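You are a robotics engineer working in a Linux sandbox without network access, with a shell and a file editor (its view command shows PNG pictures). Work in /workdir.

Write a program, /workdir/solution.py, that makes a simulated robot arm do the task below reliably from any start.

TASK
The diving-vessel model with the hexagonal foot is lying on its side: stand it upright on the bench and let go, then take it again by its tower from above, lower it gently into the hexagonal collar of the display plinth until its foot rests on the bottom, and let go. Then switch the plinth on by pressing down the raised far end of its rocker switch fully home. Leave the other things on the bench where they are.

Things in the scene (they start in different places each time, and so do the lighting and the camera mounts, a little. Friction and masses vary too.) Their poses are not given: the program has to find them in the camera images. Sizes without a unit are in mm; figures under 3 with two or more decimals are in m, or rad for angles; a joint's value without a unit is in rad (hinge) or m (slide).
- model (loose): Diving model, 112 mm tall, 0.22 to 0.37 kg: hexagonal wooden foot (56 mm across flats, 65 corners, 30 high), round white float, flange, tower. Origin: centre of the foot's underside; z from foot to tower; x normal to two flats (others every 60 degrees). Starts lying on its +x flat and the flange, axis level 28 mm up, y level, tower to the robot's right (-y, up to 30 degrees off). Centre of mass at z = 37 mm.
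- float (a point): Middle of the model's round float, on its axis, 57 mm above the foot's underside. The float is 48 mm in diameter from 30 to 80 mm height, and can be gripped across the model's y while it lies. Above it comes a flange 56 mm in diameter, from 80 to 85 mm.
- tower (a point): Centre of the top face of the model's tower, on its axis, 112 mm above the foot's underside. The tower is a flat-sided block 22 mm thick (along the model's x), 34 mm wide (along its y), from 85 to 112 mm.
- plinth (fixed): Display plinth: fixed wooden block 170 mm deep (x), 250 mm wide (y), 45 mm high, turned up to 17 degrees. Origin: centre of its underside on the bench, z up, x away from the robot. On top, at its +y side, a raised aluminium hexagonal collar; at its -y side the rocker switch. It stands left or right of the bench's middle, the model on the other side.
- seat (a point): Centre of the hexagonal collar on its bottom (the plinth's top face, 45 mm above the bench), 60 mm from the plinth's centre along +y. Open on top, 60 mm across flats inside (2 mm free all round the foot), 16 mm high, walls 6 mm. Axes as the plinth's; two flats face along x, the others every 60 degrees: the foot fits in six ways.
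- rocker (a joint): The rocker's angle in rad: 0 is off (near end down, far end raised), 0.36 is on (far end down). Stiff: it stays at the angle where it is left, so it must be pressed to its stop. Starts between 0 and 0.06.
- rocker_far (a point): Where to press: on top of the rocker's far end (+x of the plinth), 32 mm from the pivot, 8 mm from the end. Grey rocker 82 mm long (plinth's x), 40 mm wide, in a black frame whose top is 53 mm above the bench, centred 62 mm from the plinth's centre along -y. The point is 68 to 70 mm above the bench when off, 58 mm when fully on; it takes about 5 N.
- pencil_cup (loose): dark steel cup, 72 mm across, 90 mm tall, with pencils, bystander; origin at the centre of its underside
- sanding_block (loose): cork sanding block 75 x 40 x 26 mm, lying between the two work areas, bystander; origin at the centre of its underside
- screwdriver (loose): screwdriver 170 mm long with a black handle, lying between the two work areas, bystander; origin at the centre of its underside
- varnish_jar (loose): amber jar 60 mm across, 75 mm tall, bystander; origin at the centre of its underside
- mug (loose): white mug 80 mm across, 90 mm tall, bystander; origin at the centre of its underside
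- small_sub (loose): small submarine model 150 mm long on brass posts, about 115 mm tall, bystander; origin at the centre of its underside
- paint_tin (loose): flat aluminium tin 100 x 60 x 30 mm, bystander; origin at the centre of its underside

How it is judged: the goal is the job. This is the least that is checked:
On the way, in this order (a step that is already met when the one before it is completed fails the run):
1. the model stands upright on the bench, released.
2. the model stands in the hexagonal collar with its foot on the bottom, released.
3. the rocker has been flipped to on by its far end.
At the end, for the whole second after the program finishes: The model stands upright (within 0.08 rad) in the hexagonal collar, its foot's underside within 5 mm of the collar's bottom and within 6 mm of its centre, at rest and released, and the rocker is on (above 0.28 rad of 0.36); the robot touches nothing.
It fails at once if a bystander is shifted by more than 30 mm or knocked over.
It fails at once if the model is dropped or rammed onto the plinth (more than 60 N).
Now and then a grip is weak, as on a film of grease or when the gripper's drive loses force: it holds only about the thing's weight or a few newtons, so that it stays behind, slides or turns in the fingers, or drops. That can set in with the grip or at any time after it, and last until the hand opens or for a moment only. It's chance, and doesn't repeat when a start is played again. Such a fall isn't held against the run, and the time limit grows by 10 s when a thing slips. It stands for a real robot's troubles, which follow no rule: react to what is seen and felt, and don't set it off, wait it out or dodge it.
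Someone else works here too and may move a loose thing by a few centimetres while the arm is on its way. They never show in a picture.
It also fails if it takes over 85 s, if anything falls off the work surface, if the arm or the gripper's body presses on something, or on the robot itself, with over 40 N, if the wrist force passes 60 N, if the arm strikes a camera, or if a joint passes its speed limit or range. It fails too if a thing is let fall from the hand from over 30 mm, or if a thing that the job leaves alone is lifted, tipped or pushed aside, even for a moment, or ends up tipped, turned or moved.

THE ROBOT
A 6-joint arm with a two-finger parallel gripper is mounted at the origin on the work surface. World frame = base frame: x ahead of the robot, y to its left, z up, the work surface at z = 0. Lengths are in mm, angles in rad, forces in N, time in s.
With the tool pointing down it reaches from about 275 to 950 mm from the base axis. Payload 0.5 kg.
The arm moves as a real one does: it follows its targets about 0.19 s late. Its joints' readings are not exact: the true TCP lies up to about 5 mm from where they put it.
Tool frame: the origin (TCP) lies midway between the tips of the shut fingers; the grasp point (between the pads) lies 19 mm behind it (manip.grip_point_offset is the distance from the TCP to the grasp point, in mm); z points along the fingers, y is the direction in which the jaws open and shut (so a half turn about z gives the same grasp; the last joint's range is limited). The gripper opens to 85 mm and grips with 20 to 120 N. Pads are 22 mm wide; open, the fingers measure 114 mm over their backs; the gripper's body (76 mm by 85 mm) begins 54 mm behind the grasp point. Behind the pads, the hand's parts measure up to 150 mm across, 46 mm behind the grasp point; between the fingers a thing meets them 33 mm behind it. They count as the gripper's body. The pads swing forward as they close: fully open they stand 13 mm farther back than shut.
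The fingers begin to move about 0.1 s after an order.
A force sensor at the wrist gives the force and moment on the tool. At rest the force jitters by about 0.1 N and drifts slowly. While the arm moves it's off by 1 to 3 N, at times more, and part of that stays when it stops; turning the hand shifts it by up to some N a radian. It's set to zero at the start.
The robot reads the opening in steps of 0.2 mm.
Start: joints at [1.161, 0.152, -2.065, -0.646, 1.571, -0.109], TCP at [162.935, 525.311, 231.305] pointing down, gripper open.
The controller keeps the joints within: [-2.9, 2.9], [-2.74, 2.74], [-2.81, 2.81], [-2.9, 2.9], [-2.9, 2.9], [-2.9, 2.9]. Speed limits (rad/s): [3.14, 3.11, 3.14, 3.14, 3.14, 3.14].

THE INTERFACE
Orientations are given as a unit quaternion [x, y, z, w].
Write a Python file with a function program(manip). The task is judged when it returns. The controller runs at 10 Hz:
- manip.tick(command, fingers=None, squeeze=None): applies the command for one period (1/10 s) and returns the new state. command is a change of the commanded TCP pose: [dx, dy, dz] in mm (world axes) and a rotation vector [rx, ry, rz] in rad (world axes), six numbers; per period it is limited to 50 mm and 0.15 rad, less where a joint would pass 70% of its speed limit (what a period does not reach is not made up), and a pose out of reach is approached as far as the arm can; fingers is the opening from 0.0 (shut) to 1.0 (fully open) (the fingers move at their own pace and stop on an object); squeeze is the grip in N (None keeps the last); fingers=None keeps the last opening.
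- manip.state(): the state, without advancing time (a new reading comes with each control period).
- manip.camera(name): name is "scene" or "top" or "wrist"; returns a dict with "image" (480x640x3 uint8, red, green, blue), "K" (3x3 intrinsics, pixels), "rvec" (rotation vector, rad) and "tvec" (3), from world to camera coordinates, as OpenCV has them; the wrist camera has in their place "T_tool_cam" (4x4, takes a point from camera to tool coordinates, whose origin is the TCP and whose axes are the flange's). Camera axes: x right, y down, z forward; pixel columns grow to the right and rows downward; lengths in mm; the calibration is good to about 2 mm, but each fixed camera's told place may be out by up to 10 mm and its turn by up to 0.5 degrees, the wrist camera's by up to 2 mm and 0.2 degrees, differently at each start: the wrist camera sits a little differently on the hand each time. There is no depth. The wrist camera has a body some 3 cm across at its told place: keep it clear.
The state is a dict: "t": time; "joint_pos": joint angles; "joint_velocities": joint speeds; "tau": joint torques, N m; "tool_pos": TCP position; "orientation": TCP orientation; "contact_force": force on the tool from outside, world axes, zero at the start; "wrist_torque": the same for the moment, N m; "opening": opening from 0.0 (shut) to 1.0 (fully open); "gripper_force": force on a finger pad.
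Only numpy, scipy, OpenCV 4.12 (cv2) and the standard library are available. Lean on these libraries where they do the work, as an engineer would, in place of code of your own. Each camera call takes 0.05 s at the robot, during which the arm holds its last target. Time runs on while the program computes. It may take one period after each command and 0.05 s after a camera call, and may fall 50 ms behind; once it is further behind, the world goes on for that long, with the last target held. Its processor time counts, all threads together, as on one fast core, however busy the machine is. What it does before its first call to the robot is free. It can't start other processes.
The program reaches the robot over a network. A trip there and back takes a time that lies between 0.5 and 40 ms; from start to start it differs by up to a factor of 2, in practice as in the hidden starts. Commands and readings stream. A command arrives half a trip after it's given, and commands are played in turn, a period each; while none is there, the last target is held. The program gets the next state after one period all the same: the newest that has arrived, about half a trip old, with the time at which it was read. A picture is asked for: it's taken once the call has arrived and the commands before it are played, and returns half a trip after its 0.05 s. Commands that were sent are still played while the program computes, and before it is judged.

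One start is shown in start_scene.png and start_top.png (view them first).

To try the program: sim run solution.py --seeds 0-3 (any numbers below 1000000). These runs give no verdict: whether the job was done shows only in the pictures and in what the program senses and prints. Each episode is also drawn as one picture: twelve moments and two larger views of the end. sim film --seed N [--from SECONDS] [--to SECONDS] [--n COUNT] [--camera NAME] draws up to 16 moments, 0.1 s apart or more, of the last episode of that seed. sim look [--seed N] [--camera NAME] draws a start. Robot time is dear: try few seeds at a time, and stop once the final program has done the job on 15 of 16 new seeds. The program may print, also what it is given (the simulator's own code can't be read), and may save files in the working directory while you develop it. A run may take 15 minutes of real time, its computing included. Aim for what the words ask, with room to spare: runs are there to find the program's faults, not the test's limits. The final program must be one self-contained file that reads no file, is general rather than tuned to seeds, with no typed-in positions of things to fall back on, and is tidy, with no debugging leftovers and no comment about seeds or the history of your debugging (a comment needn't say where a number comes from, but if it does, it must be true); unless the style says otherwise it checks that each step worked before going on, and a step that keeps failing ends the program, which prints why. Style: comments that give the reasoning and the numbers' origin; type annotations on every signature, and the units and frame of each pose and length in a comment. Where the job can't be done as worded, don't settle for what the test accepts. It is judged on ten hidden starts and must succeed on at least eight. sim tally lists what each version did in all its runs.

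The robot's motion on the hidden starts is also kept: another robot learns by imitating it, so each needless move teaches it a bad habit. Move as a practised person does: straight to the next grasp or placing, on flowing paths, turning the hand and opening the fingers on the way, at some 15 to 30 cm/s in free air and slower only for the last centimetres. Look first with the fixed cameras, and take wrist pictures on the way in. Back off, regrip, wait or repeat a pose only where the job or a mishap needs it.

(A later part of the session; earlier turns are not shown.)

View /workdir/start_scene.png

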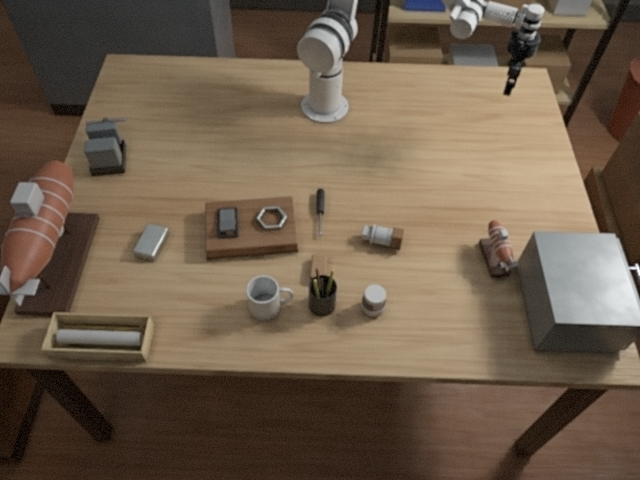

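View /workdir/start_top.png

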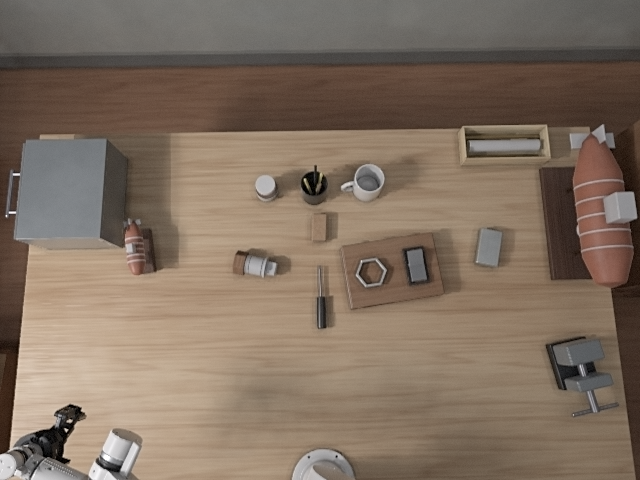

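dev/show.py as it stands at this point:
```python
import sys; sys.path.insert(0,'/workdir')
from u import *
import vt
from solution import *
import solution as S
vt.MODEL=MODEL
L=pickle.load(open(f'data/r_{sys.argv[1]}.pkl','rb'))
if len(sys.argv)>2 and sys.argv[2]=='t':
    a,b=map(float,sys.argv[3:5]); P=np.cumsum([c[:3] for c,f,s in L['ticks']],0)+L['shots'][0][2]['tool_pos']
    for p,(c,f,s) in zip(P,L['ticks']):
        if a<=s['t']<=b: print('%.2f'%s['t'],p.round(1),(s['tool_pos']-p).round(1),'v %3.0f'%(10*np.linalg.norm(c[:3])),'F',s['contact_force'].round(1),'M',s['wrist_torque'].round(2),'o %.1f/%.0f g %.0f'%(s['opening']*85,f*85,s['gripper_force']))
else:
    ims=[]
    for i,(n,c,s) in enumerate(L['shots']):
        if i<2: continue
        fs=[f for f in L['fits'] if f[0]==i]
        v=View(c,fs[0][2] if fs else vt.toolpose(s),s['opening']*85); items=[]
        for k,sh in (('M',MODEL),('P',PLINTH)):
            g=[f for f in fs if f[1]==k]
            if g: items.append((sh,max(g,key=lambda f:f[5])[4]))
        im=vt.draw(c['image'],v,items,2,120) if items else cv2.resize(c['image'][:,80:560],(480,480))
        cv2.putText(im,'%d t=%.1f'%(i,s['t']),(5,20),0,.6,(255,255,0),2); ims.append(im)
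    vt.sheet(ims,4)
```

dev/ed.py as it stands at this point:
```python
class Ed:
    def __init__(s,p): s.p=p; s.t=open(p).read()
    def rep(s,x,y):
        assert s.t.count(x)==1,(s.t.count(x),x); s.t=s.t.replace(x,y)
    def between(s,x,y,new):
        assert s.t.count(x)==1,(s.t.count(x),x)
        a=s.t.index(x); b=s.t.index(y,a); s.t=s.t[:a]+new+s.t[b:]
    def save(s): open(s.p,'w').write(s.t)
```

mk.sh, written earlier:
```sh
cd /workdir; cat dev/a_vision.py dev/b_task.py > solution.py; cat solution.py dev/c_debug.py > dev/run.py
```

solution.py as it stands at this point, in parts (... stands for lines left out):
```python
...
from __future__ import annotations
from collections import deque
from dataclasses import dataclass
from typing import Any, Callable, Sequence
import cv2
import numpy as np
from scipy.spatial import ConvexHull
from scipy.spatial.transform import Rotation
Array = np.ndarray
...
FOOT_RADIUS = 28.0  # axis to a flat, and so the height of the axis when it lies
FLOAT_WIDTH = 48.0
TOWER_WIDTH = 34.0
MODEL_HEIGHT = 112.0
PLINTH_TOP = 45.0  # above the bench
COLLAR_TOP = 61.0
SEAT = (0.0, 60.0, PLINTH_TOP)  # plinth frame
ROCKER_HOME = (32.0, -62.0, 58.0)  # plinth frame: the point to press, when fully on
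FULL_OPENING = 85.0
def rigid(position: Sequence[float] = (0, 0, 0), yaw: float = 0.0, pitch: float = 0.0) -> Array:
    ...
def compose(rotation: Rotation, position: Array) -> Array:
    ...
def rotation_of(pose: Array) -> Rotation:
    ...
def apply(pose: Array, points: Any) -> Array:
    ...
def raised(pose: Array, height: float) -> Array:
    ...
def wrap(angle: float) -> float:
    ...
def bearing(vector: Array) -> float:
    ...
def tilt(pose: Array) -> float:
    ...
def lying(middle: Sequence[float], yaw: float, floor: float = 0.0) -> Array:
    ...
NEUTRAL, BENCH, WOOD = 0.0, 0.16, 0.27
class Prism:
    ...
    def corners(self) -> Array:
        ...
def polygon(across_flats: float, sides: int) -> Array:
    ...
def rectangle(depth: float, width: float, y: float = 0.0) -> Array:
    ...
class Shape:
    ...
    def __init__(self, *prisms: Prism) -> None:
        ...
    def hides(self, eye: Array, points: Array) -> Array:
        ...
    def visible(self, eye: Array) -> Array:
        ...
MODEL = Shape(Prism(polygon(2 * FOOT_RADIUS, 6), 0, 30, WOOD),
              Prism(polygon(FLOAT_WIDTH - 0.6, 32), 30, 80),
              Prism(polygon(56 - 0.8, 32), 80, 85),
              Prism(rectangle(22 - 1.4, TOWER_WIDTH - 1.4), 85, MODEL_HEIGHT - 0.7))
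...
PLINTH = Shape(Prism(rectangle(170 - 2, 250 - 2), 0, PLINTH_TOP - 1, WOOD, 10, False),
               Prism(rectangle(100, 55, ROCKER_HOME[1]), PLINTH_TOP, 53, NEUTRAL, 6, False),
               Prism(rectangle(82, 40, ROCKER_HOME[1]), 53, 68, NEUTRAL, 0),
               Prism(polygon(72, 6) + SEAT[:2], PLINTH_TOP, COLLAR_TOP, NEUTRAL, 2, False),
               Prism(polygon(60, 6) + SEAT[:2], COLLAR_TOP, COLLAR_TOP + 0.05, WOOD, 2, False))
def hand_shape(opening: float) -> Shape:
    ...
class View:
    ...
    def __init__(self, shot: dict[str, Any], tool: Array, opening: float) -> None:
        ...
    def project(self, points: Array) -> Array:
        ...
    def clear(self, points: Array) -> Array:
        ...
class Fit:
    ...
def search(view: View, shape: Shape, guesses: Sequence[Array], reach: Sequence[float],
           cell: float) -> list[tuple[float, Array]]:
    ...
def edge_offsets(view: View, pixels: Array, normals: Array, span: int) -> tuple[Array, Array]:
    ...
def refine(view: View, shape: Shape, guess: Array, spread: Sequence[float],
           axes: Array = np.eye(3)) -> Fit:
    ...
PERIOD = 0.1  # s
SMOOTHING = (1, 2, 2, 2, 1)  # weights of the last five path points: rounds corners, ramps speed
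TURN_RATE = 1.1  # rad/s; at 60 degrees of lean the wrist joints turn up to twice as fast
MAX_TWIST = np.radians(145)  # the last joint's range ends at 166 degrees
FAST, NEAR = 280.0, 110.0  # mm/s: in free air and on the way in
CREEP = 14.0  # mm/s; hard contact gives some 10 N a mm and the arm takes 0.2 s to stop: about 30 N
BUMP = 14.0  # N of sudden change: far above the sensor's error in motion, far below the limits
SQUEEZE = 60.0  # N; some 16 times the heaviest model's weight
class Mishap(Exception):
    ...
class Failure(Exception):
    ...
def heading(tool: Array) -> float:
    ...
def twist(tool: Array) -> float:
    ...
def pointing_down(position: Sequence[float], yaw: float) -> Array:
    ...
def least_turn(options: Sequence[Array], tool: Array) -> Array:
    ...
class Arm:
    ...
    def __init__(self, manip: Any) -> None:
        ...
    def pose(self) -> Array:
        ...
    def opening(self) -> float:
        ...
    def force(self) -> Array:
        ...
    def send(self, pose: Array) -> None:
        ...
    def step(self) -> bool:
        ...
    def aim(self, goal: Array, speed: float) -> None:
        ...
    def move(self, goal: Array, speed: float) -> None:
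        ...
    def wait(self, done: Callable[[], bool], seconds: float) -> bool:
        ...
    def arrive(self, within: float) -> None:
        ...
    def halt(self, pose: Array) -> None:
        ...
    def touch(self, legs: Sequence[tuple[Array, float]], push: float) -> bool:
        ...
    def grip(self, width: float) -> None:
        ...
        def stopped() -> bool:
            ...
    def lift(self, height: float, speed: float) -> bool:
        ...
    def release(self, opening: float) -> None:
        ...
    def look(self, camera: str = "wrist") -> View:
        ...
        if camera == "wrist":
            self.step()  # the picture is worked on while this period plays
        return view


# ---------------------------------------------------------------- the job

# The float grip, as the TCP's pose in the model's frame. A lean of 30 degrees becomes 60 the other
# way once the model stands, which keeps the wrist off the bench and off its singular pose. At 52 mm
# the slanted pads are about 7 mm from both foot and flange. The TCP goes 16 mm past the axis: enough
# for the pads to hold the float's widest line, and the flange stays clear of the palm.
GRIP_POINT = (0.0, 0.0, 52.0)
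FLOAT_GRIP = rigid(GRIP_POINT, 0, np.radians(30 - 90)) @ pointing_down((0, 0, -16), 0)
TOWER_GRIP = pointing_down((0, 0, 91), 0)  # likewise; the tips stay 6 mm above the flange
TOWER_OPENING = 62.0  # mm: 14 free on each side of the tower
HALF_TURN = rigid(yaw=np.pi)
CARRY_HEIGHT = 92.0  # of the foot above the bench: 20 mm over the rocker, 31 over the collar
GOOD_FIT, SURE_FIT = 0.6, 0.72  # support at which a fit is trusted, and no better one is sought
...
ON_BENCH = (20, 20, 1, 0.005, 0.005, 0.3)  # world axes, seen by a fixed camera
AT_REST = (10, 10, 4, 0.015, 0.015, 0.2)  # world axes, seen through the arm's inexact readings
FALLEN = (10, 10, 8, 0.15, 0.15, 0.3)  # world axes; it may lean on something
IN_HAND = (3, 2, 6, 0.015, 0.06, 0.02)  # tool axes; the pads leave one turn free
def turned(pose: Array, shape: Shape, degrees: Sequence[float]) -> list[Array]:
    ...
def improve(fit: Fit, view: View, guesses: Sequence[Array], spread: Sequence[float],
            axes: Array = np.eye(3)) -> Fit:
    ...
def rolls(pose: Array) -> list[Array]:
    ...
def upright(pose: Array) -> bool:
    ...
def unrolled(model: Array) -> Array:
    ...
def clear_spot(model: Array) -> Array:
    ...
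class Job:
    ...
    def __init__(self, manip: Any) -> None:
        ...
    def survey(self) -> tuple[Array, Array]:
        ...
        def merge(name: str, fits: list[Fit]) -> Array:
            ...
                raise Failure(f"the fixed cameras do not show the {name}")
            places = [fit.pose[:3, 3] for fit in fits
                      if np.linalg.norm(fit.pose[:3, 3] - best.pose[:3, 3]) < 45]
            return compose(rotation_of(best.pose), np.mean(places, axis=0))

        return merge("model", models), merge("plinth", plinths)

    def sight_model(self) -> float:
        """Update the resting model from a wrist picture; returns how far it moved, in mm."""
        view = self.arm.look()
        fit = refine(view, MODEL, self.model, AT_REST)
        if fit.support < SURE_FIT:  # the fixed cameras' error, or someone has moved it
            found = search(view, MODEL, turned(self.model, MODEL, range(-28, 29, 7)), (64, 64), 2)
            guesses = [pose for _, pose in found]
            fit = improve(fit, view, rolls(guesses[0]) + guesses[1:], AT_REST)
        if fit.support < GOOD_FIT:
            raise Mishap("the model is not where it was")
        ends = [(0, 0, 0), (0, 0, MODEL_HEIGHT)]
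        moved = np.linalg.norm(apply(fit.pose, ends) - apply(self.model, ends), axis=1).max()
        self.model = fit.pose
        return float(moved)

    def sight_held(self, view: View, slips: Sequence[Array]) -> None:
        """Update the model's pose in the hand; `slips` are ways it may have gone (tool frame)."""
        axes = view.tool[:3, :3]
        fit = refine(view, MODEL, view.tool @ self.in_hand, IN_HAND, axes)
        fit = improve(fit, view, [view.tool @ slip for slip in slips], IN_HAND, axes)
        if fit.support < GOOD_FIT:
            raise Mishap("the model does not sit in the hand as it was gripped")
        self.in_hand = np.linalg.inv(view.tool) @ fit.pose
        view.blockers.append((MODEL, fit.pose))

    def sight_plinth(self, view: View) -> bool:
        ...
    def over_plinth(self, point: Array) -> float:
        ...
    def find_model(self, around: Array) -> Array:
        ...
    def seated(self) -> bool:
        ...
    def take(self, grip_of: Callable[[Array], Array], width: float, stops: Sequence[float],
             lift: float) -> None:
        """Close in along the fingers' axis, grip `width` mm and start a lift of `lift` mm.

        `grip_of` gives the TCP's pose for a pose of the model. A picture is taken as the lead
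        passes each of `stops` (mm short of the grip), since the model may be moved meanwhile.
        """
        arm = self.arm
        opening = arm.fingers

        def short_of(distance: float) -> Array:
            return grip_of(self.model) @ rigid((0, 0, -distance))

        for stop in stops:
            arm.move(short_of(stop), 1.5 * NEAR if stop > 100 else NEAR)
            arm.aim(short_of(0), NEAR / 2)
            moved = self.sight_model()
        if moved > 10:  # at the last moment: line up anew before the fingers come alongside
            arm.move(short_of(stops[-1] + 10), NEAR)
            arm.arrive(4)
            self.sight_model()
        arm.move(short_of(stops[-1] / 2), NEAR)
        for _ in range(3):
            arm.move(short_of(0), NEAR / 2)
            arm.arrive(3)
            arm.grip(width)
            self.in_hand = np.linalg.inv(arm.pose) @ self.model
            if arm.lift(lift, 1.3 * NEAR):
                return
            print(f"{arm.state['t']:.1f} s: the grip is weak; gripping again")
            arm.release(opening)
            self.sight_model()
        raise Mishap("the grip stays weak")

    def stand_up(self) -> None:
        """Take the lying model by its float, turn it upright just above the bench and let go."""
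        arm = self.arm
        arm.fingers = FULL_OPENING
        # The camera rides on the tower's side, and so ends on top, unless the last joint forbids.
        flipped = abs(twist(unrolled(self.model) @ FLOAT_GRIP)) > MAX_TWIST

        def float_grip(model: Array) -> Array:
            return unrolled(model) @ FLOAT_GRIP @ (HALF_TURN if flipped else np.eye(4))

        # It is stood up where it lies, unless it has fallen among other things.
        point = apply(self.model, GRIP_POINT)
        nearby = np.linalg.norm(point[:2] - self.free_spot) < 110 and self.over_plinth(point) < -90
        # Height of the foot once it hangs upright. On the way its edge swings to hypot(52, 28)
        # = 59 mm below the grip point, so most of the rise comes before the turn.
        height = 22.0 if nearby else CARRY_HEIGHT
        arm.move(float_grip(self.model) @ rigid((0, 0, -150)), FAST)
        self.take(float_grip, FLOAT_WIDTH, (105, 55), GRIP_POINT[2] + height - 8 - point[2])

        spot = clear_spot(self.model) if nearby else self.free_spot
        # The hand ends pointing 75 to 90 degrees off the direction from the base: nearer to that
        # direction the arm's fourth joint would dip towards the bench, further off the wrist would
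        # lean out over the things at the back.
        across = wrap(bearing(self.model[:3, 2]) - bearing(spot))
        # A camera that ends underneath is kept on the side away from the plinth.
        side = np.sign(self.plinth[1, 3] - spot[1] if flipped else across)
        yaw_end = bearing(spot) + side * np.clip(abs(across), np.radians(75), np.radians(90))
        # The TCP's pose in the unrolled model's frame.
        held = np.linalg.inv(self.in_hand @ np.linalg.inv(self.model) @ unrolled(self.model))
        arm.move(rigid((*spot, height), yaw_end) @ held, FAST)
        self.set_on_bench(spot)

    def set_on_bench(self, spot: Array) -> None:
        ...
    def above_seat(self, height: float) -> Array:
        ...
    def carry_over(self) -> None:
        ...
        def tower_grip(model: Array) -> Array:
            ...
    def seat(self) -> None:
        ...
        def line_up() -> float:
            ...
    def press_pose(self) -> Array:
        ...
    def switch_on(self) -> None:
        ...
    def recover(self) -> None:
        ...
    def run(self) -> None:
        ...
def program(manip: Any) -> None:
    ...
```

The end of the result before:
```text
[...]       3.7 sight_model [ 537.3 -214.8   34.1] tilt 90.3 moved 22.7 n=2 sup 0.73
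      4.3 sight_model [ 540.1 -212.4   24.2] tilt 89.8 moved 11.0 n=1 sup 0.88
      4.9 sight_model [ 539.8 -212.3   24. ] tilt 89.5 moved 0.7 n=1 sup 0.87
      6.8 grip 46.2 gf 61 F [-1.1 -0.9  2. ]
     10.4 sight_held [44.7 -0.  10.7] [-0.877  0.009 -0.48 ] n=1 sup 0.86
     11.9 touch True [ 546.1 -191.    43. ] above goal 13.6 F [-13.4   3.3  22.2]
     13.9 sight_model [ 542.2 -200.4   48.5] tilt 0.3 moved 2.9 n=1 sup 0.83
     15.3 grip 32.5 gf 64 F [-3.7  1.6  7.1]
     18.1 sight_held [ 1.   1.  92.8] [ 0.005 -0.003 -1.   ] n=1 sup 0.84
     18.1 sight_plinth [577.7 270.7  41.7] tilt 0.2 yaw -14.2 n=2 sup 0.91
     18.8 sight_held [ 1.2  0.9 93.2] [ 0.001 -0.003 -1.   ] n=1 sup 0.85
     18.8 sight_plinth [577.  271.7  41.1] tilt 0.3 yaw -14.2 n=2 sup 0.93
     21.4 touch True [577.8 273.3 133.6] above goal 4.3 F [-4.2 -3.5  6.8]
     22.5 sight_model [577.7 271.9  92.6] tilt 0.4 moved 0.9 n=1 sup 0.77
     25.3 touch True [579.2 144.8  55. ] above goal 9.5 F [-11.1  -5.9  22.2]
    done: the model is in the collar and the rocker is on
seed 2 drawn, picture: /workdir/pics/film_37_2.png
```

```bash
cd /workdir; python3 dev/show.py 66610; python3 -c "
import cv2,numpy as np; a=cv2.imread('pics/a.png')[:480]; cv2.imwrite('pics/b.png',a)"; python3 dev/show.py 87564;  python3 -c "
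import cv2,numpy as np; a=cv2.imread('pics/a.png')[:480]; cv2.imwrite('pics/b.png',np.vstack([cv2.imread('pics/b.png'),a]))"; python3 dev/show.py 53781 t 0 13 | cut -c1-62 | awk 'NR%2'
```

View /workdir/pics/b.png

```text
0.25 [165.1 522.7 230.2] [-2.4  2.2  0.4] v  32 F [ 0.  0. -0.
0.45 [184.  505.2 226.6] [-17.9  18.1   4.2] v 162 F [-0.6  1.
0.65 [219.4 472.4 219.8] [-34.   33.2   7.6] v 260 F [-2.   1.
0.85 [257.3 437.5 212.6] [-38.2  37.7   8.7] v 260 F [-0.4 -0.
1.05 [295.1 402.5 205.4] [-38.5  38.2   8.8] v 260 F [-0.  -0.
1.25 [332.9 367.6 198.1] [-38.4  38.4  10.4] v 260 F [-1.3  1.
1.45 [370.7 332.6 190.9] [-40.2  36.9  10.3] v 260 F [ 1.  -0.
1.65 [408.5 297.6 183.7] [-41.2  36.6   9.3] v 260 F [ 2.2  0.
1.85 [446.3 262.7 176.5] [-41.3  36.9   9.4] v 260 F [-0.4 -0.
2.05 [484.1 227.7 169.3] [-41.4  37.3   9.5] v 260 F [-0.9  2.
2.25 [522.  192.8 162. ] [-42.5  37.3   9.3] v 260 F [-2.   0.
2.45 [559.8 157.8 154.8] [-42.4  37.6   9.4] v 260 F [-1.9  1.
2.65 [595.  126.  146.4] [-39.7  34.8  10.6] v 223 F [-0.5  1.
2.85 [612.2 115.8 129.8] [-23.   14.6  18.2] v 114 F [0.1 0.6 
3.13 [611.9 125.2 108.4] [-2.2 -7.2 21.2] v 121 F [0.6 0.8 0.5
3.33 [609.8 134.3  89.3] [  5.8 -12.3  24.3] v 102 F [0.2 0.2 
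3.62 [607.9 142.1  70.1] [ 3.9 -8.1 16.6] v 104 F [-0.   1.8 -
3.82 [606.2 149.9  52.7] [ 3.5 -8.4 19.9] v  95 F [ 1.8  0.9 -
4.02 [604.6 157.6  38. ] [ 2.  -7.6 16.2] v  80 F [0.9 1.3 1. 
4.22 [603.3 164.   26.2] [ 1.7 -6.3 13.1] v  61 F [ 0.2  0.6 -
4.42 [602.3 169.1  17.3] [ 1.4 -4.9 10.2] v  48 F [ 0.1  1.7 -
4.62 [601.7 171.8  12.5] [ 0.8 -2.6  6.1] v  21 F [-0.3  0.5  
4.82 [601.6 172.1  11.9] [ 0.1 -0.2  1.8] v   0 F [-0.2  1.2 -
5.02 [601.6 172.1  11.9] [0.  0.3 0.9] v   0 F [ 0.1  0.8 -0. 
5.22 [601.6 172.1  11.9] [-0.   0.4  0.7] v   0 F [-3.5 -1.6  
5.42 [601.6 172.1  11.9] [0.4 0.4 1. ] v   0 F [-1.6 -3.1  5.5
5.62 [601.6 172.1  18.3] [ 0.4  0.4 -5.3] v  48 F [-1.6 -3.   
5.82 [601.5 171.9  35.9] [ -1.6   0.6 -20.7] v  97 F [ 0.   0.
6.02 [600.2 170.5  49.7] [  1.3   1.4 -15.2] v  56 F [-1.   0.
6.22 [597.9 167.8  53.4] [ 2.1  2.5 -5.3] v  22 F [ 1.2  0.4 -
6.42 [595.3 165.   55.6] [ 1.8  3.2 -3.1] v  22 F [ 0.4  1.  -
6.62 [592.8 162.1  57.9] [ 1.6  3.5 -3.1] v  22 F [ 0.4  0.4 -
6.82 [590.3 159.3  60.1] [2.5 3.6 0.6] v  22 F [-0.2 -0.1 -5.1
7.02 [587.8 156.4  62.3] [ 0.1  2.7 -0.4] v  22 F [-0.4  0.9 -
7.29 [585.4 153.7  64. ] [-1.3  2.3 -0.2] v  18 F [ 0.   0.2 -
7.49 [584.1 152.5  62.2] [-1.   1.1  3.8] v  16 F [ 0.3 -0.1 -
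7.69 [585.3 152.4  56.3] [-3.4  0.6  7.4] v  34 F [ 0.5  0.6 -
7.89 [585.4 152.2  50.2] [-1.   0.6  8. ] v  28 F [ 0.   0.2 -
8.09 [584.9 152.4  46.2] [-0.1 -0.1  4.9] v  17 F [ 0.3  0.6 -
8.29 [584.3 152.6  43.4] [0.6 0.1 3.8] v  15 F [ 0.  0. -3.] M
8.49 [583.8 152.4  40.5] [0.6 0.6 3.7] v  14 F [ 0.3  0.3 -3.1
8.69 [583.6 152.3  37.7] [0.5 0.7 3.7] v  14 F [ 0.3  0.3 -3.1
8.89 [583.5 152.2  34.8] [0.2 0.5 3.6] v  14 F [ 0.2  0.1 -3.3
9.09 [584.1 152.6  37.8] [ 0.7 -0.  -0.2] v  44 F [-6.7 -0.6  
9.29 [584.1 152.6  37.8] [ 1.   0.3 -0.2] v   0 F [-0.   0.6  
9.49 [583.9 153.3  38.8] [ 0.6 -0.3 -1.7] v  12 F [0.2 0.1 0.1
9.69 [582.4 158.5  46.9] [ 1.3 -4.6 -8.4] v  61 F [ 0.4  0.1 -
9.89 [579.8 167.5  61.8] [  2.2  -8.5 -14.5] v  91 F [-0.7  0.
10.09 [578.6 171.8  76.3] [  2.3  -3.8 -14. ] v  72 F [ 0.6  0
10.29 [579.  170.8  89.4] [  1.6   5.8 -11.5] v  65 F [-0.5  1
10.49 [579.7 168.9 102.2] [  0.6   7.  -11.3] v  65 F [ 0.  -1
10.69 [580.3 167.1 115. ] [  0.7   6.9 -11. ] v  65 F [ 0.5 -0
10.89 [580.9 165.4 125.1] [ 1.5  6.9 -7.7] v  38 F [-0.1  1.4 
11.18 [581.1 164.7 120.7] [2.9 5.5 8.6] v  40 F [0.2 0.3 0.9] 
11.38 [580.9 165.7 105.3] [ 3.2  3.7 21.6] v  79 F [-0.2  0.1 
11.57 [580.8 166.6  93.1] [ 1.8  1.9 17.6] v  56 F [ 1.2  1.2 
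11.78 [580.9 166.7  87.3] [0.  1.  7.7] v  22 F [ 0.2  0.  -0.
11.97 [580.9 166.7  86.5] [0.3 0.6 2.4] v   0 F [ 0.2  0.5 -0.
12.18 [580.9 166.7  86.5] [0.4 0.5 1.2] v   0 F [ 0.2  0.8 -0.
12.38 [580.9 166.7  86.5] [0.7 0.6 1.4] v   0 F [-3.2  0.1  9.
12.57 [580.9 166.7  88.4] [ 0.7  0.6 -0.5] v  18 F [-3.2  0.  
12.78 [580.9 166.7 103.1] [  0.3   0.5 -15. ] v  92 F [3.2 2. 
12.97 [580.5 164.2 130.1] [ -3.1   2.3 -31.2] v 143 F [-0.6  1
```

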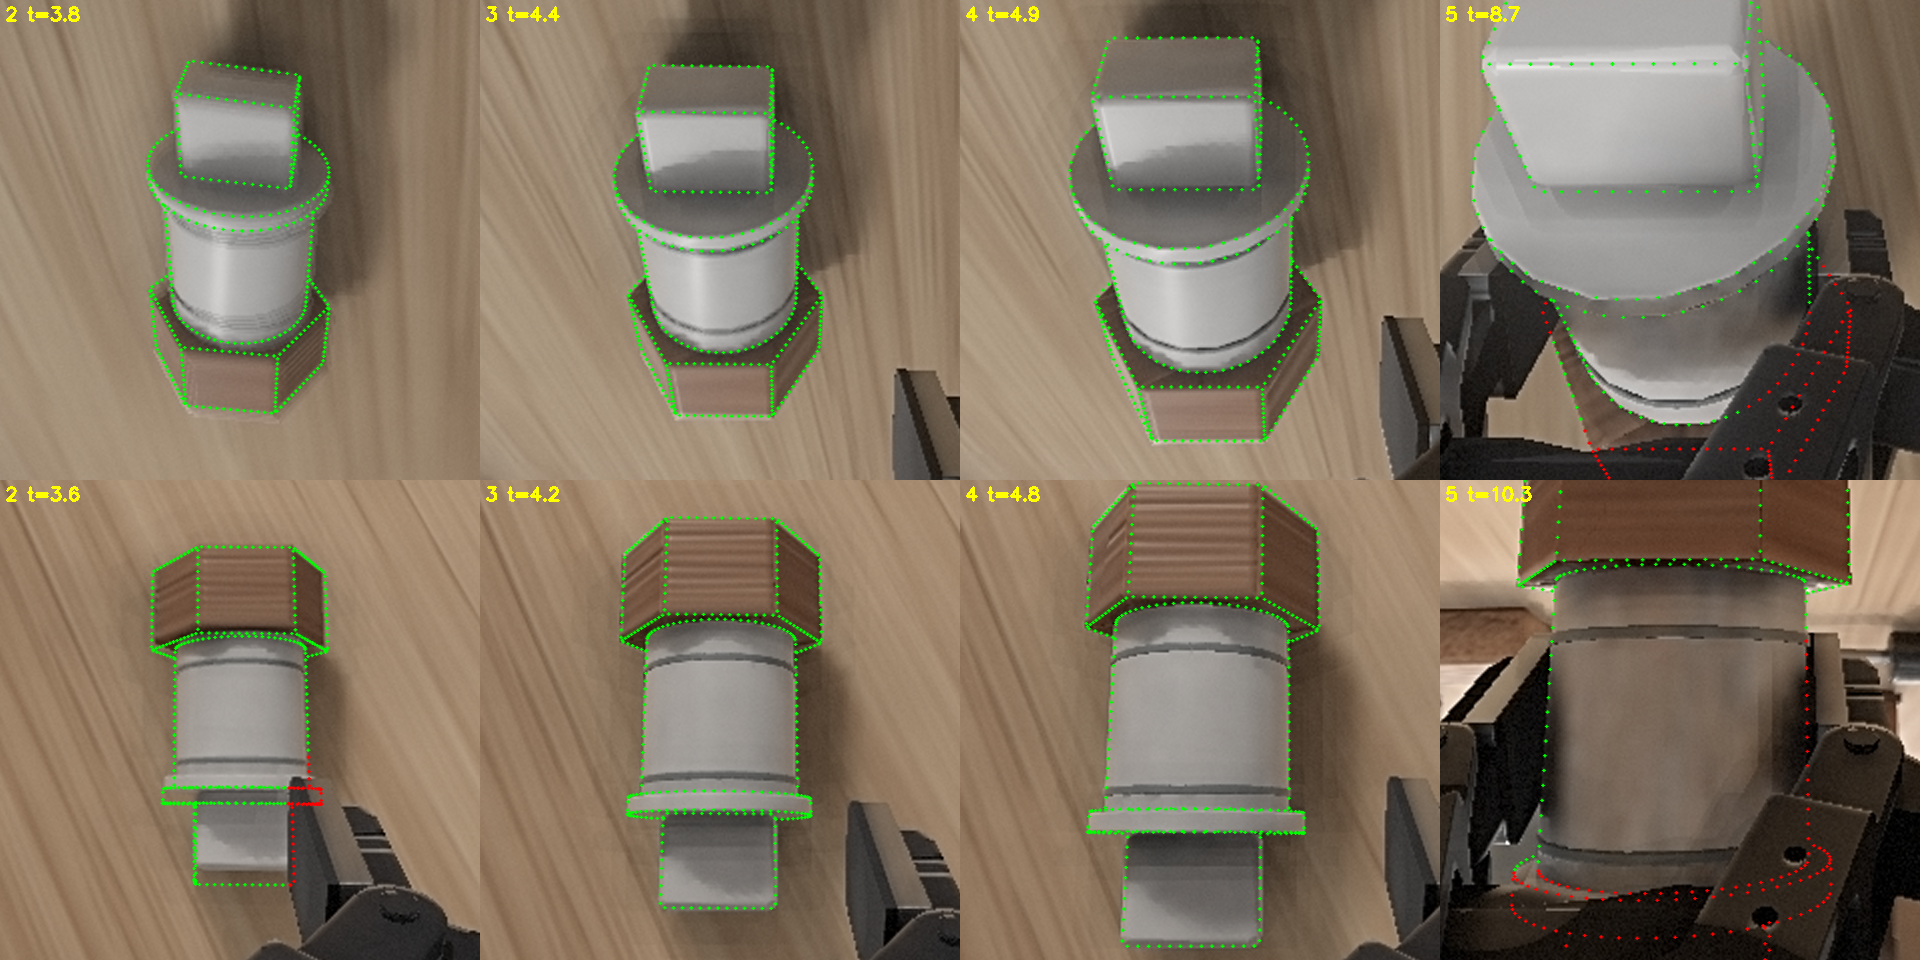

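```bash
cd /workdir/dev; python3 - <<'E'
from ed import Ed
e=Ed('b_task.py')
e.rep("""            arm.move(short_of(stop), 1.5 * NEAR if stop > 100 else NEAR)
            arm.aim(short_of(0), NEAR / 2)
            moved = self.sight_model()
""","""            arm.move(short_of(stop), NEAR)
            arm.aim(short_of(0), NEAR / 2)
            moved = self.sight_model(needed=stop == stops[-1])  # an early one may be blurred
""")
e.rep("def sight_model(self) -> float:","def sight_model(self, needed: bool = True) -> float:")
e.rep("""        if fit.support < GOOD_FIT:
            raise Mishap("the model is not where it was")
""","""        if fit.support < GOOD_FIT:
            if needed:
                raise Mishap("the model is not where it was")
            return 0.0
""")
e.rep("(0, 0, -150)","(0, 0, -135)"); e.rep("(105, 55)","(90, 50)")
e.between("# The float grip, as","GRIP_POINT = ","""# The float grip, as the TCP's pose in the model's frame. A lean of 30 degrees becomes 60 the other
# way once the model stands, which keeps the wrist off the bench and off its singular pose. At 52 mm
# the slanted pads are about 7 mm from both foot and flange. With the TCP 16 mm past the axis the
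# pads hold the float's widest line, and the flange stays clear of the palm.
""")
e.save()
E
cd ..; sh dev/mk.sh; awk 'length>100{print FNR": "$0}' solution.py; sim run solution.py --seeds 100-107
```

```text
seed 100: ran (26.02 s, 0.1 s of it while the program computed)
  peaks (forces smoothed over 0.04 s; joint_speed as a share of its limit): {'wrist_N': 24.63, 'joint_speed': 0.38}
  printed:
    done: the model is in the collar and the rocker is on
seed 101: ran (24.12 s)
  peaks (forces smoothed over 0.04 s; joint_speed as a share of its limit): {'wrist_N': 31.23, 'joint_speed': 0.33}
  printed:
    done: the model is in the collar and the rocker is on
seed 102: ran (25.52 s)
  peaks (forces smoothed over 0.04 s; joint_speed as a share of its limit): {'wrist_N': 20.49, 'joint_speed': 0.37}; upsets: ['model was moved 26 mm at 2.7 s']
  printed:
    done: the model is in the collar and the rocker is on
seed 103: ran (23.82 s)
  peaks (forces smoothed over 0.04 s; joint_speed as a share of its limit): {'wrist_N': 19.67, 'joint_speed': 0.35}; upsets: ['model was moved 18 mm at 1.8 s']
  printed:
    done: the model is in the collar and the rocker is on
seed 104: ran (25.67 s)
  peaks (forces smoothed over 0.04 s; joint_speed as a share of its limit): {'wrist_N': 20.67, 'joint_speed': 0.36}
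  printed:
    done: the model is in the collar and the rocker is on
seed 105: ran (25.93 s)
  peaks (forces smoothed over 0.04 s; joint_speed as a share of its limit): {'wrist_N': 24.83, 'joint_speed': 0.36}; upsets: ['model was moved 29 mm at 2.9 s']
  printed:
    done: the model is in the collar and the rocker is on
seed 106: ran (24.76 s)
  peaks (forces smoothed over 0.04 s; joint_speed as a share of its limit): {'wrist_N': 21.38, 'joint_speed': 0.33}
  printed:
    done: the model is in the collar and the rocker is on
seed 107: ran (25.86 s, 0.12 s of it while the program computed)
  peaks (forces smoothed over 0.04 s; joint_speed as a share of its limit): {'wrist_N': 25.73, 'joint_speed': 0.42}
  printed:
    done: the model is in the collar and the rocker is on
seed 100 drawn, picture: /workdir/pics/film_45_100.png
seed 101 drawn, picture: /workdir/pics/film_45_101.png
seed 102 drawn, picture: /workdir/pics/film_45_102.png
seed 103 drawn, picture: /workdir/pics/film_45_103.png
seed 104 drawn, picture: /workdir/pics/film_45_104.png
seed 105 drawn, picture: /workdir/pics/film_45_105.png
seed 106 drawn, picture: /workdir/pics/film_45_106.png
seed 107 drawn, picture: /workdir/pics/film_45_107.png
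8 run
```

```bash
cd /workdir; cat > dev/ends.py <<'E'
import sys,cv2,numpy as np
rows=[]
for f in sys.argv[1:]:
    a=cv2.imread(f); first,last=a[:225,:300],a[450:675,900:1200]
    d=np.clip(cv2.absdiff(cv2.GaussianBlur(first,(0,0),.7),cv2.GaussianBlur(last,(0,0),.7)).astype(int)*5,0,255).astype(np.uint8)
    r=np.hstack([cv2.resize(d[50:170,30:270],(400,240)),a[800:1040,150:470][:,:260],cv2.resize(a[810:1010,740:1080],(300,240))])
    cv2.putText(r,f.split('_')[-1][:-4],(5,230),0,.7,(0,255,255),2); rows.append(r)
if len(rows)%2: rows.append(rows[0]*0)
cv2.imwrite('pics/a.png',np.vstack([np.hstack(rows[i:i+2]) for i in range(0,len(rows),2)]))
E
python3 dev/ends.py pics/film_45_*.png
```

View /workdir/pics/a.png

```bash
cd /workdir; sim film --seed 105 --from 4.5 --to 14 --n 16 --camera scene
```

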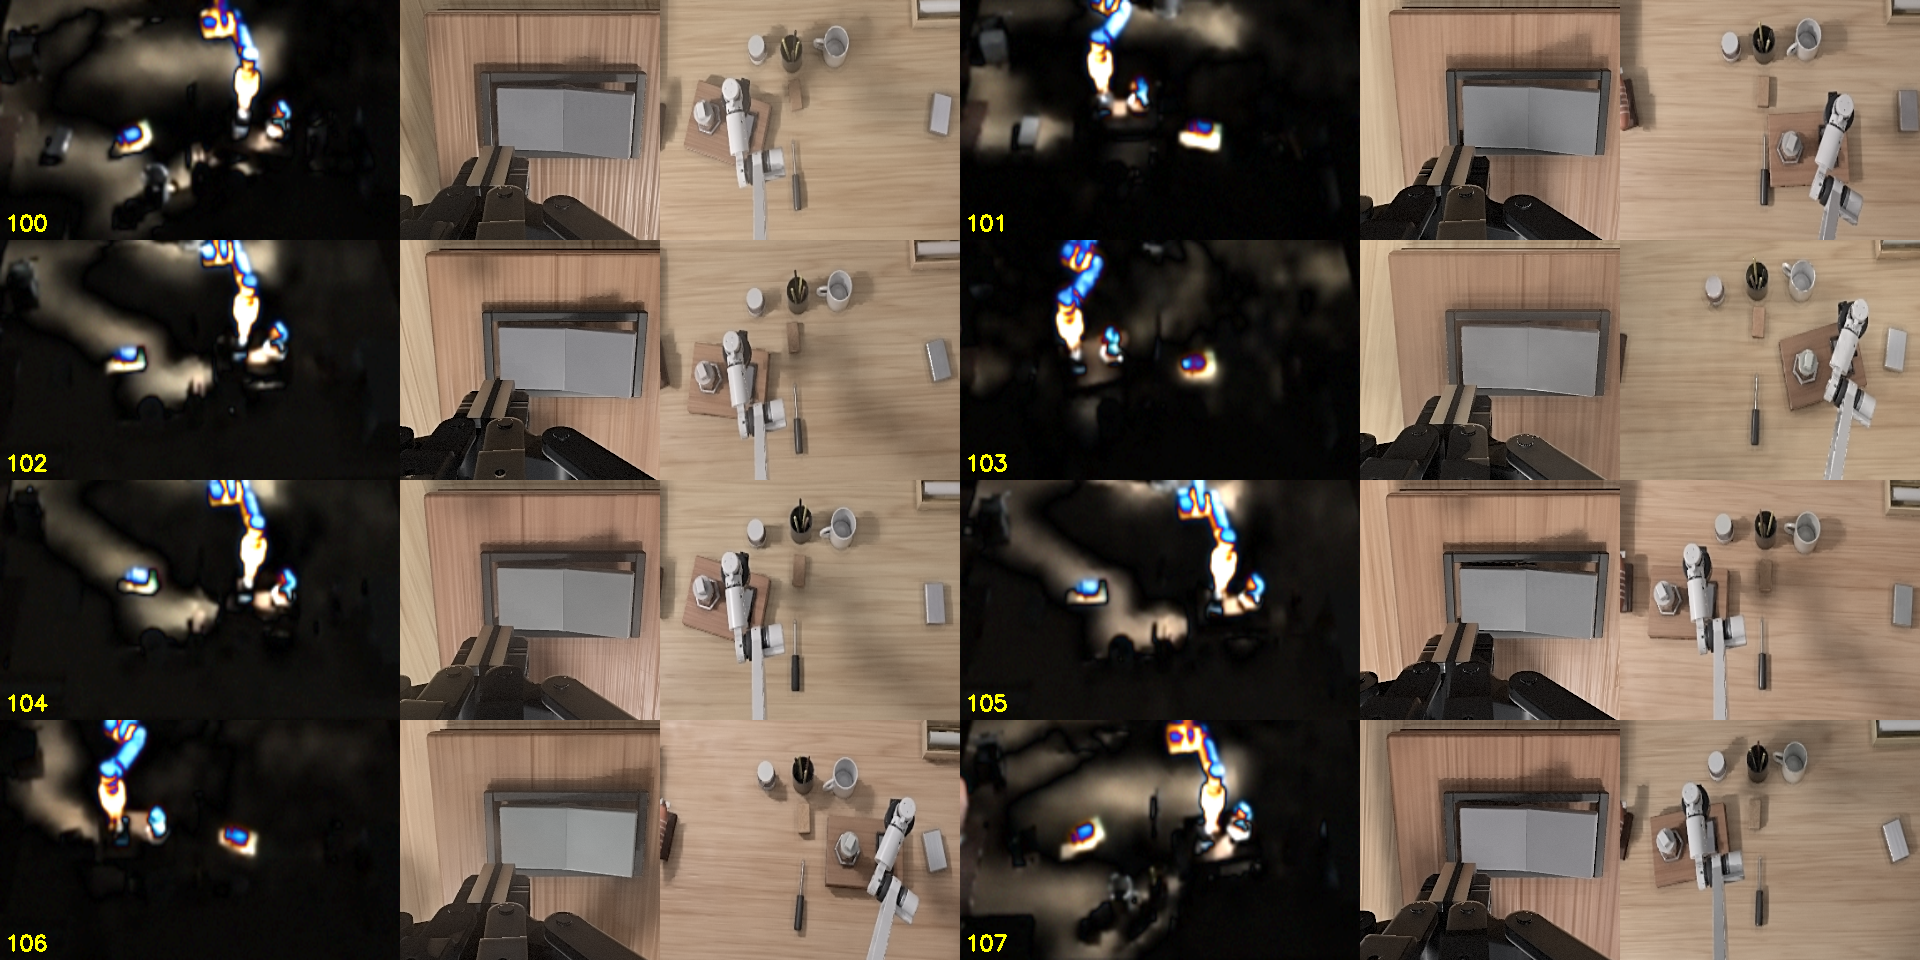

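```text
picture: /workdir/pics/part_0_105.png
```

View /workdir/pics/part_0_105.png

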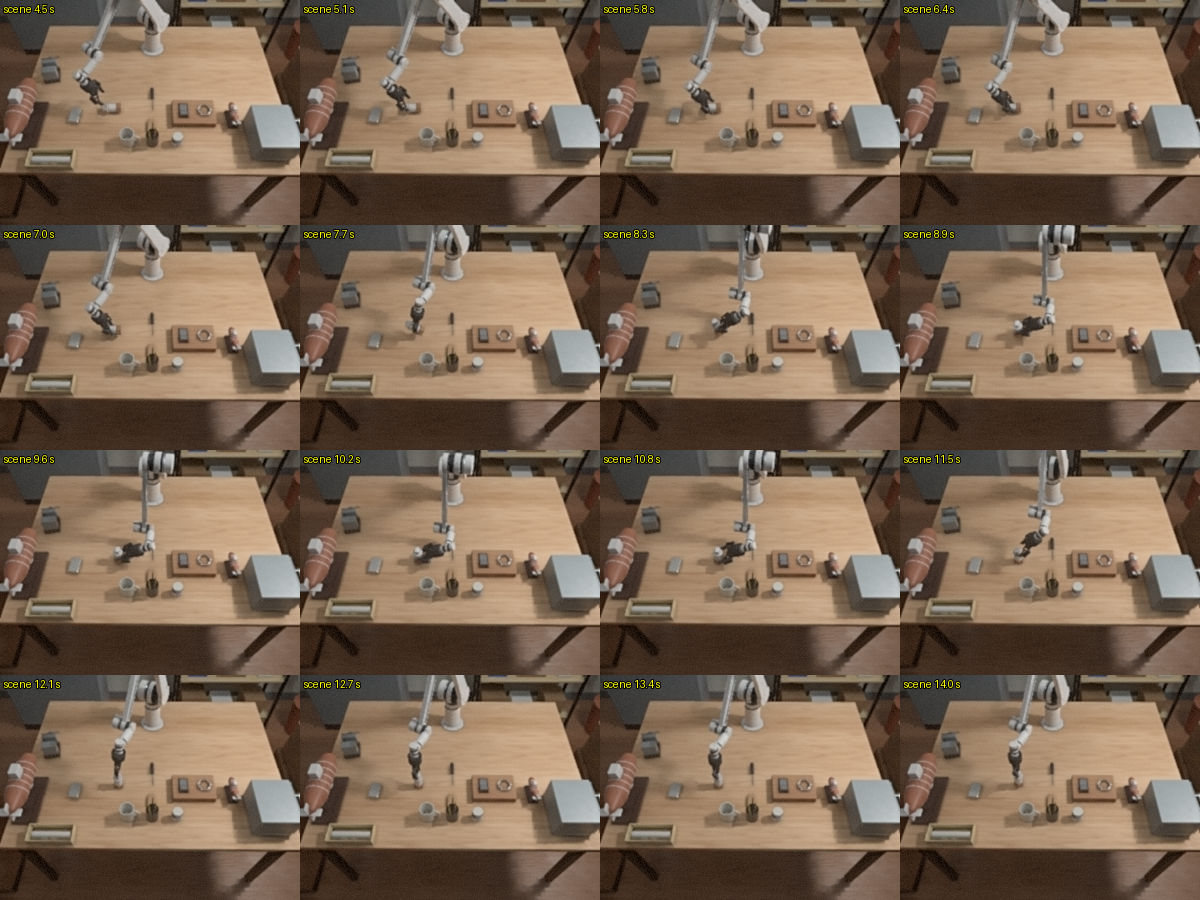

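```bash
cd /workdir; sim run solution.py --seeds 108-115 | tee /tmp/o.txt | grep -v drawn; python3 dev/ends.py $(grep -o '/workdir/pics/film[^ ]*png' /tmp/o.txt); sim tally | tail -8; sed -n 1,30p solution.py
```

View /workdir/pics/a.png

```text
seed 108: ran (25.92 s, 0.05 s of it while the program computed)
  peaks (forces smoothed over 0.04 s; joint_speed as a share of its limit): {'wrist_N': 22.64, 'joint_speed': 0.41}; upsets: ['model was moved 27 mm at 2.8 s']
  printed:
    done: the model is in the collar and the rocker is on
seed 109: ran (24.12 s)
  peaks (forces smoothed over 0.04 s; joint_speed as a share of its limit): {'wrist_N': 19.07, 'joint_speed': 0.33}
  printed:
    done: the model is in the collar and the rocker is on
seed 110: ran (23.79 s)
  peaks (forces smoothed over 0.04 s; joint_speed as a share of its limit): {'wrist_N': 26.75, 'joint_speed': 0.36}
  printed:
    done: the model is in the collar and the rocker is on
seed 111: ran (34.28 s, 0.07 s of it while the program computed)
  peaks (forces smoothed over 0.04 s; joint_speed as a share of its limit): {'wrist_N': 23.17, 'joint_speed': 0.41}
  printed:
    8.1 s: the model slipped out of the grip
    21.1 s: the grip is weak; gripping again
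    done: the model is in the collar and the rocker is on
seed 112: ran (26.51 s)
  peaks (forces smoothed over 0.04 s; joint_speed as a share of its limit): {'wrist_N': 23.32, 'joint_speed': 0.36}
  printed:
    done: the model is in the collar and the rocker is on
seed 113: ran (24.72 s)
  peaks (forces smoothed over 0.04 s; joint_speed as a share of its limit): {'wrist_N': 25.01, 'joint_speed': 0.35}
  printed:
    done: the model is in the collar and the rocker is on
seed 114: ran (23.72 s)
  peaks (forces smoothed over 0.04 s; joint_speed as a share of its limit): {'wrist_N': 26.81, 'joint_speed': 0.35}
  printed:
    done: the model is in the collar and the rocker is on
seed 115: ran (24.43 s)
  peaks (forces smoothed over 0.04 s; joint_speed as a share of its limit): {'wrist_N': 24.91, 'joint_speed': 0.33}
  printed:
    done: the model is in the collar and the rocker is on
8 run
version 11, dev/t_slide.py: 1 runs, on seeds 10; peak wrist force 24 N, highest fall 63 mm, largest shift of a thing to be left alone 67 mm
version 12, dev/t_swing.py: 1 runs, on seeds 11; peak wrist force 24 N, highest fall 18 mm, largest shift of a thing to be left alone 0 mm
version 13, dev/t_rot1.py: 1 runs, on seeds 12; peak wrist force 30 N, highest fall 13 mm, largest shift of a thing to be left alone 0 mm
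version 14, dev/t_bench.py: 1 runs, on seeds 13; peak wrist force 20 N, highest fall 66 mm, largest shift of a thing to be left alone 1 mm
version 15, dev/t_x.py: 1 runs, on seeds 14; peak wrist force 21 N, highest fall 9 mm, largest shift of a thing to be left alone 0 mm
version 16, dev/t_x.py: 1 runs, on seeds 15; peak wrist force 24 N, highest fall 10 mm, largest shift of a thing to be left alone 0 mm
version 17, dev/t_x.py: 1 runs, on seeds 2; peak wrist force 26 N, highest fall 0 mm, largest shift of a thing to be left alone 0 mm
version 18, solution.py as it stands: 16 runs, on seeds 100-115; peak wrist force 31 N, highest fall 1 mm, largest shift of a thing to be left alone 0 mm
"""Stand the diving model up, seat it in the plinth's collar and switch the plinth on.

The fixed cameras find model and plinth to a centimetre or so. Wrist pictures taken on the way in
refine that in the frame of the arm's own readings, so the readings' error cancels. The float is
gripped with the hand leaning 30 degrees towards the tower, and a quarter turn about the jaws' axis
stands the model up. Every placing and the press end on felt contact. After a mishap the model is
looked for again and the job goes on from how it rests.

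Lengths are in mm, angles in rad, forces in N, times in s. A pose is a 4x4 matrix from a thing's own
frame (as the task defines it) to the world frame, unless its comment names another frame.
"""
from __future__ import annotations

from collections import deque
from dataclasses import dataclass
from typing import Any, Callable, Sequence

import cv2
import numpy as np
from scipy.spatial import ConvexHull
from scipy.spatial.transform import Rotation

Array = np.ndarray
cv2.setNumThreads(1)  # the time of all threads counts, so more of them gain nothing

# Sizes from the task, mm. Heights on the model are above its foot's underside.
FOOT_RADIUS = 28.0  # axis to a flat, and so the height of the axis when it lies
FLOAT_WIDTH = 48.0
TOWER_WIDTH = 34.0
MODEL_HEIGHT = 112.0
```

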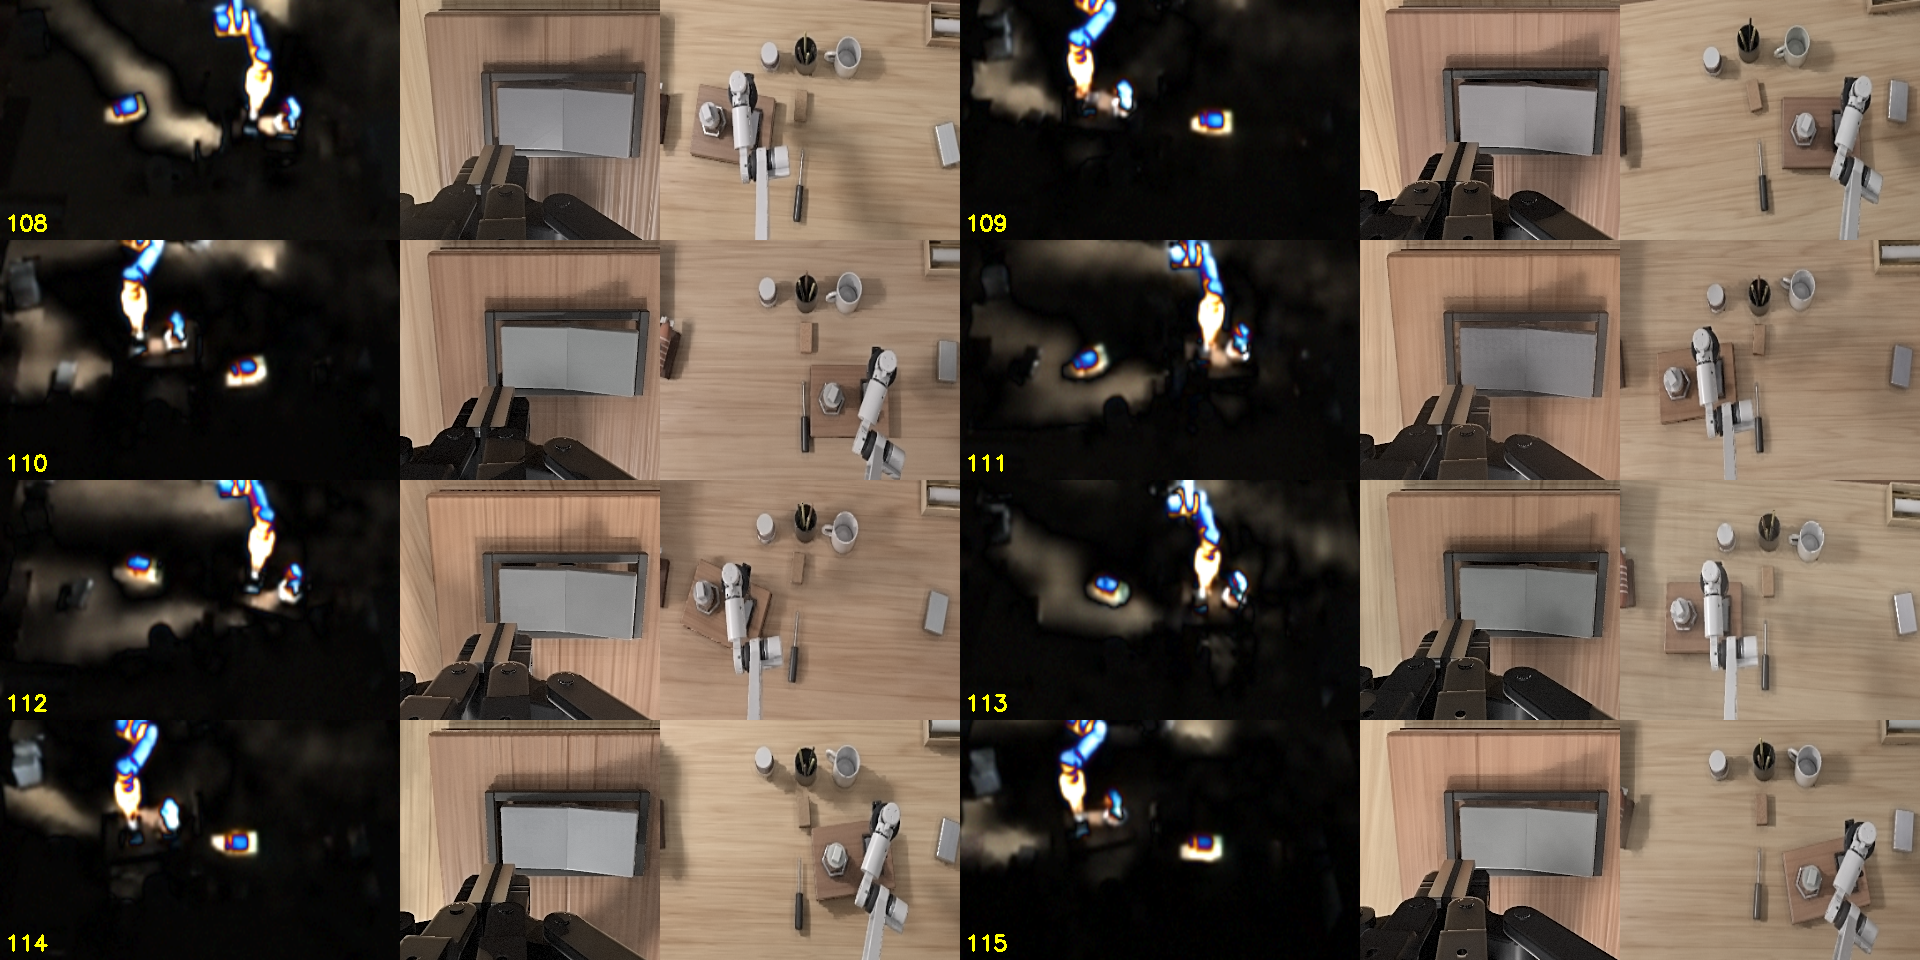

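```bash
cd /workdir; sim tally; grep -n -i -E "seed|debug|open\(|pickle" solution.py; wc -l solution.py
```

```text
versions 1-6: 26 runs
version 7, dev/t_rot0.py: 1 runs, on seeds 9; peak wrist force 21 N, highest fall 16 mm, largest shift of a thing to be left alone 0 mm
version 8, dev/t_bench.py: 1 runs, on seeds 5; peak wrist force 29 N, highest fall 69 mm, largest shift of a thing to be left alone 0 mm
version 9, dev/t_plinth.py: 1 runs, on seeds 4; peak wrist force 23 N, highest fall 19 mm, largest shift of a thing to be left alone 0 mm
version 10, dev/t_near.py: 1 runs, on seeds 1; peak wrist force 22 N, highest fall 20 mm, largest shift of a thing to be left alone 0 mm
version 11, dev/t_slide.py: 1 runs, on seeds 10; peak wrist force 24 N, highest fall 63 mm, largest shift of a thing to be left alone 67 mm
version 12, dev/t_swing.py: 1 runs, on seeds 11; peak wrist force 24 N, highest fall 18 mm, largest shift of a thing to be left alone 0 mm
version 13, dev/t_rot1.py: 1 runs, on seeds 12; peak wrist force 30 N, highest fall 13 mm, largest shift of a thing to be left alone 0 mm
version 14, dev/t_bench.py: 1 runs, on seeds 13; peak wrist force 20 N, highest fall 66 mm, largest shift of a thing to be left alone 1 mm
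version 15, dev/t_x.py: 1 runs, on seeds 14; peak wrist force 21 N, highest fall 9 mm, largest shift of a thing to be left alone 0 mm
version 16, dev/t_x.py: 1 runs, on seeds 15; peak wrist force 24 N, highest fall 10 mm, largest shift of a thing to be left alone 0 mm
version 17, dev/t_x.py: 1 runs, on seeds 2; peak wrist force 26 N, highest fall 0 mm, largest shift of a thing to be left alone 0 mm
version 18, solution.py as it stands: 16 runs, on seeds 100-115; peak wrist force 31 N, highest fall 1 mm, largest shift of a thing to be left alone 0 mm
938 solution.py
```

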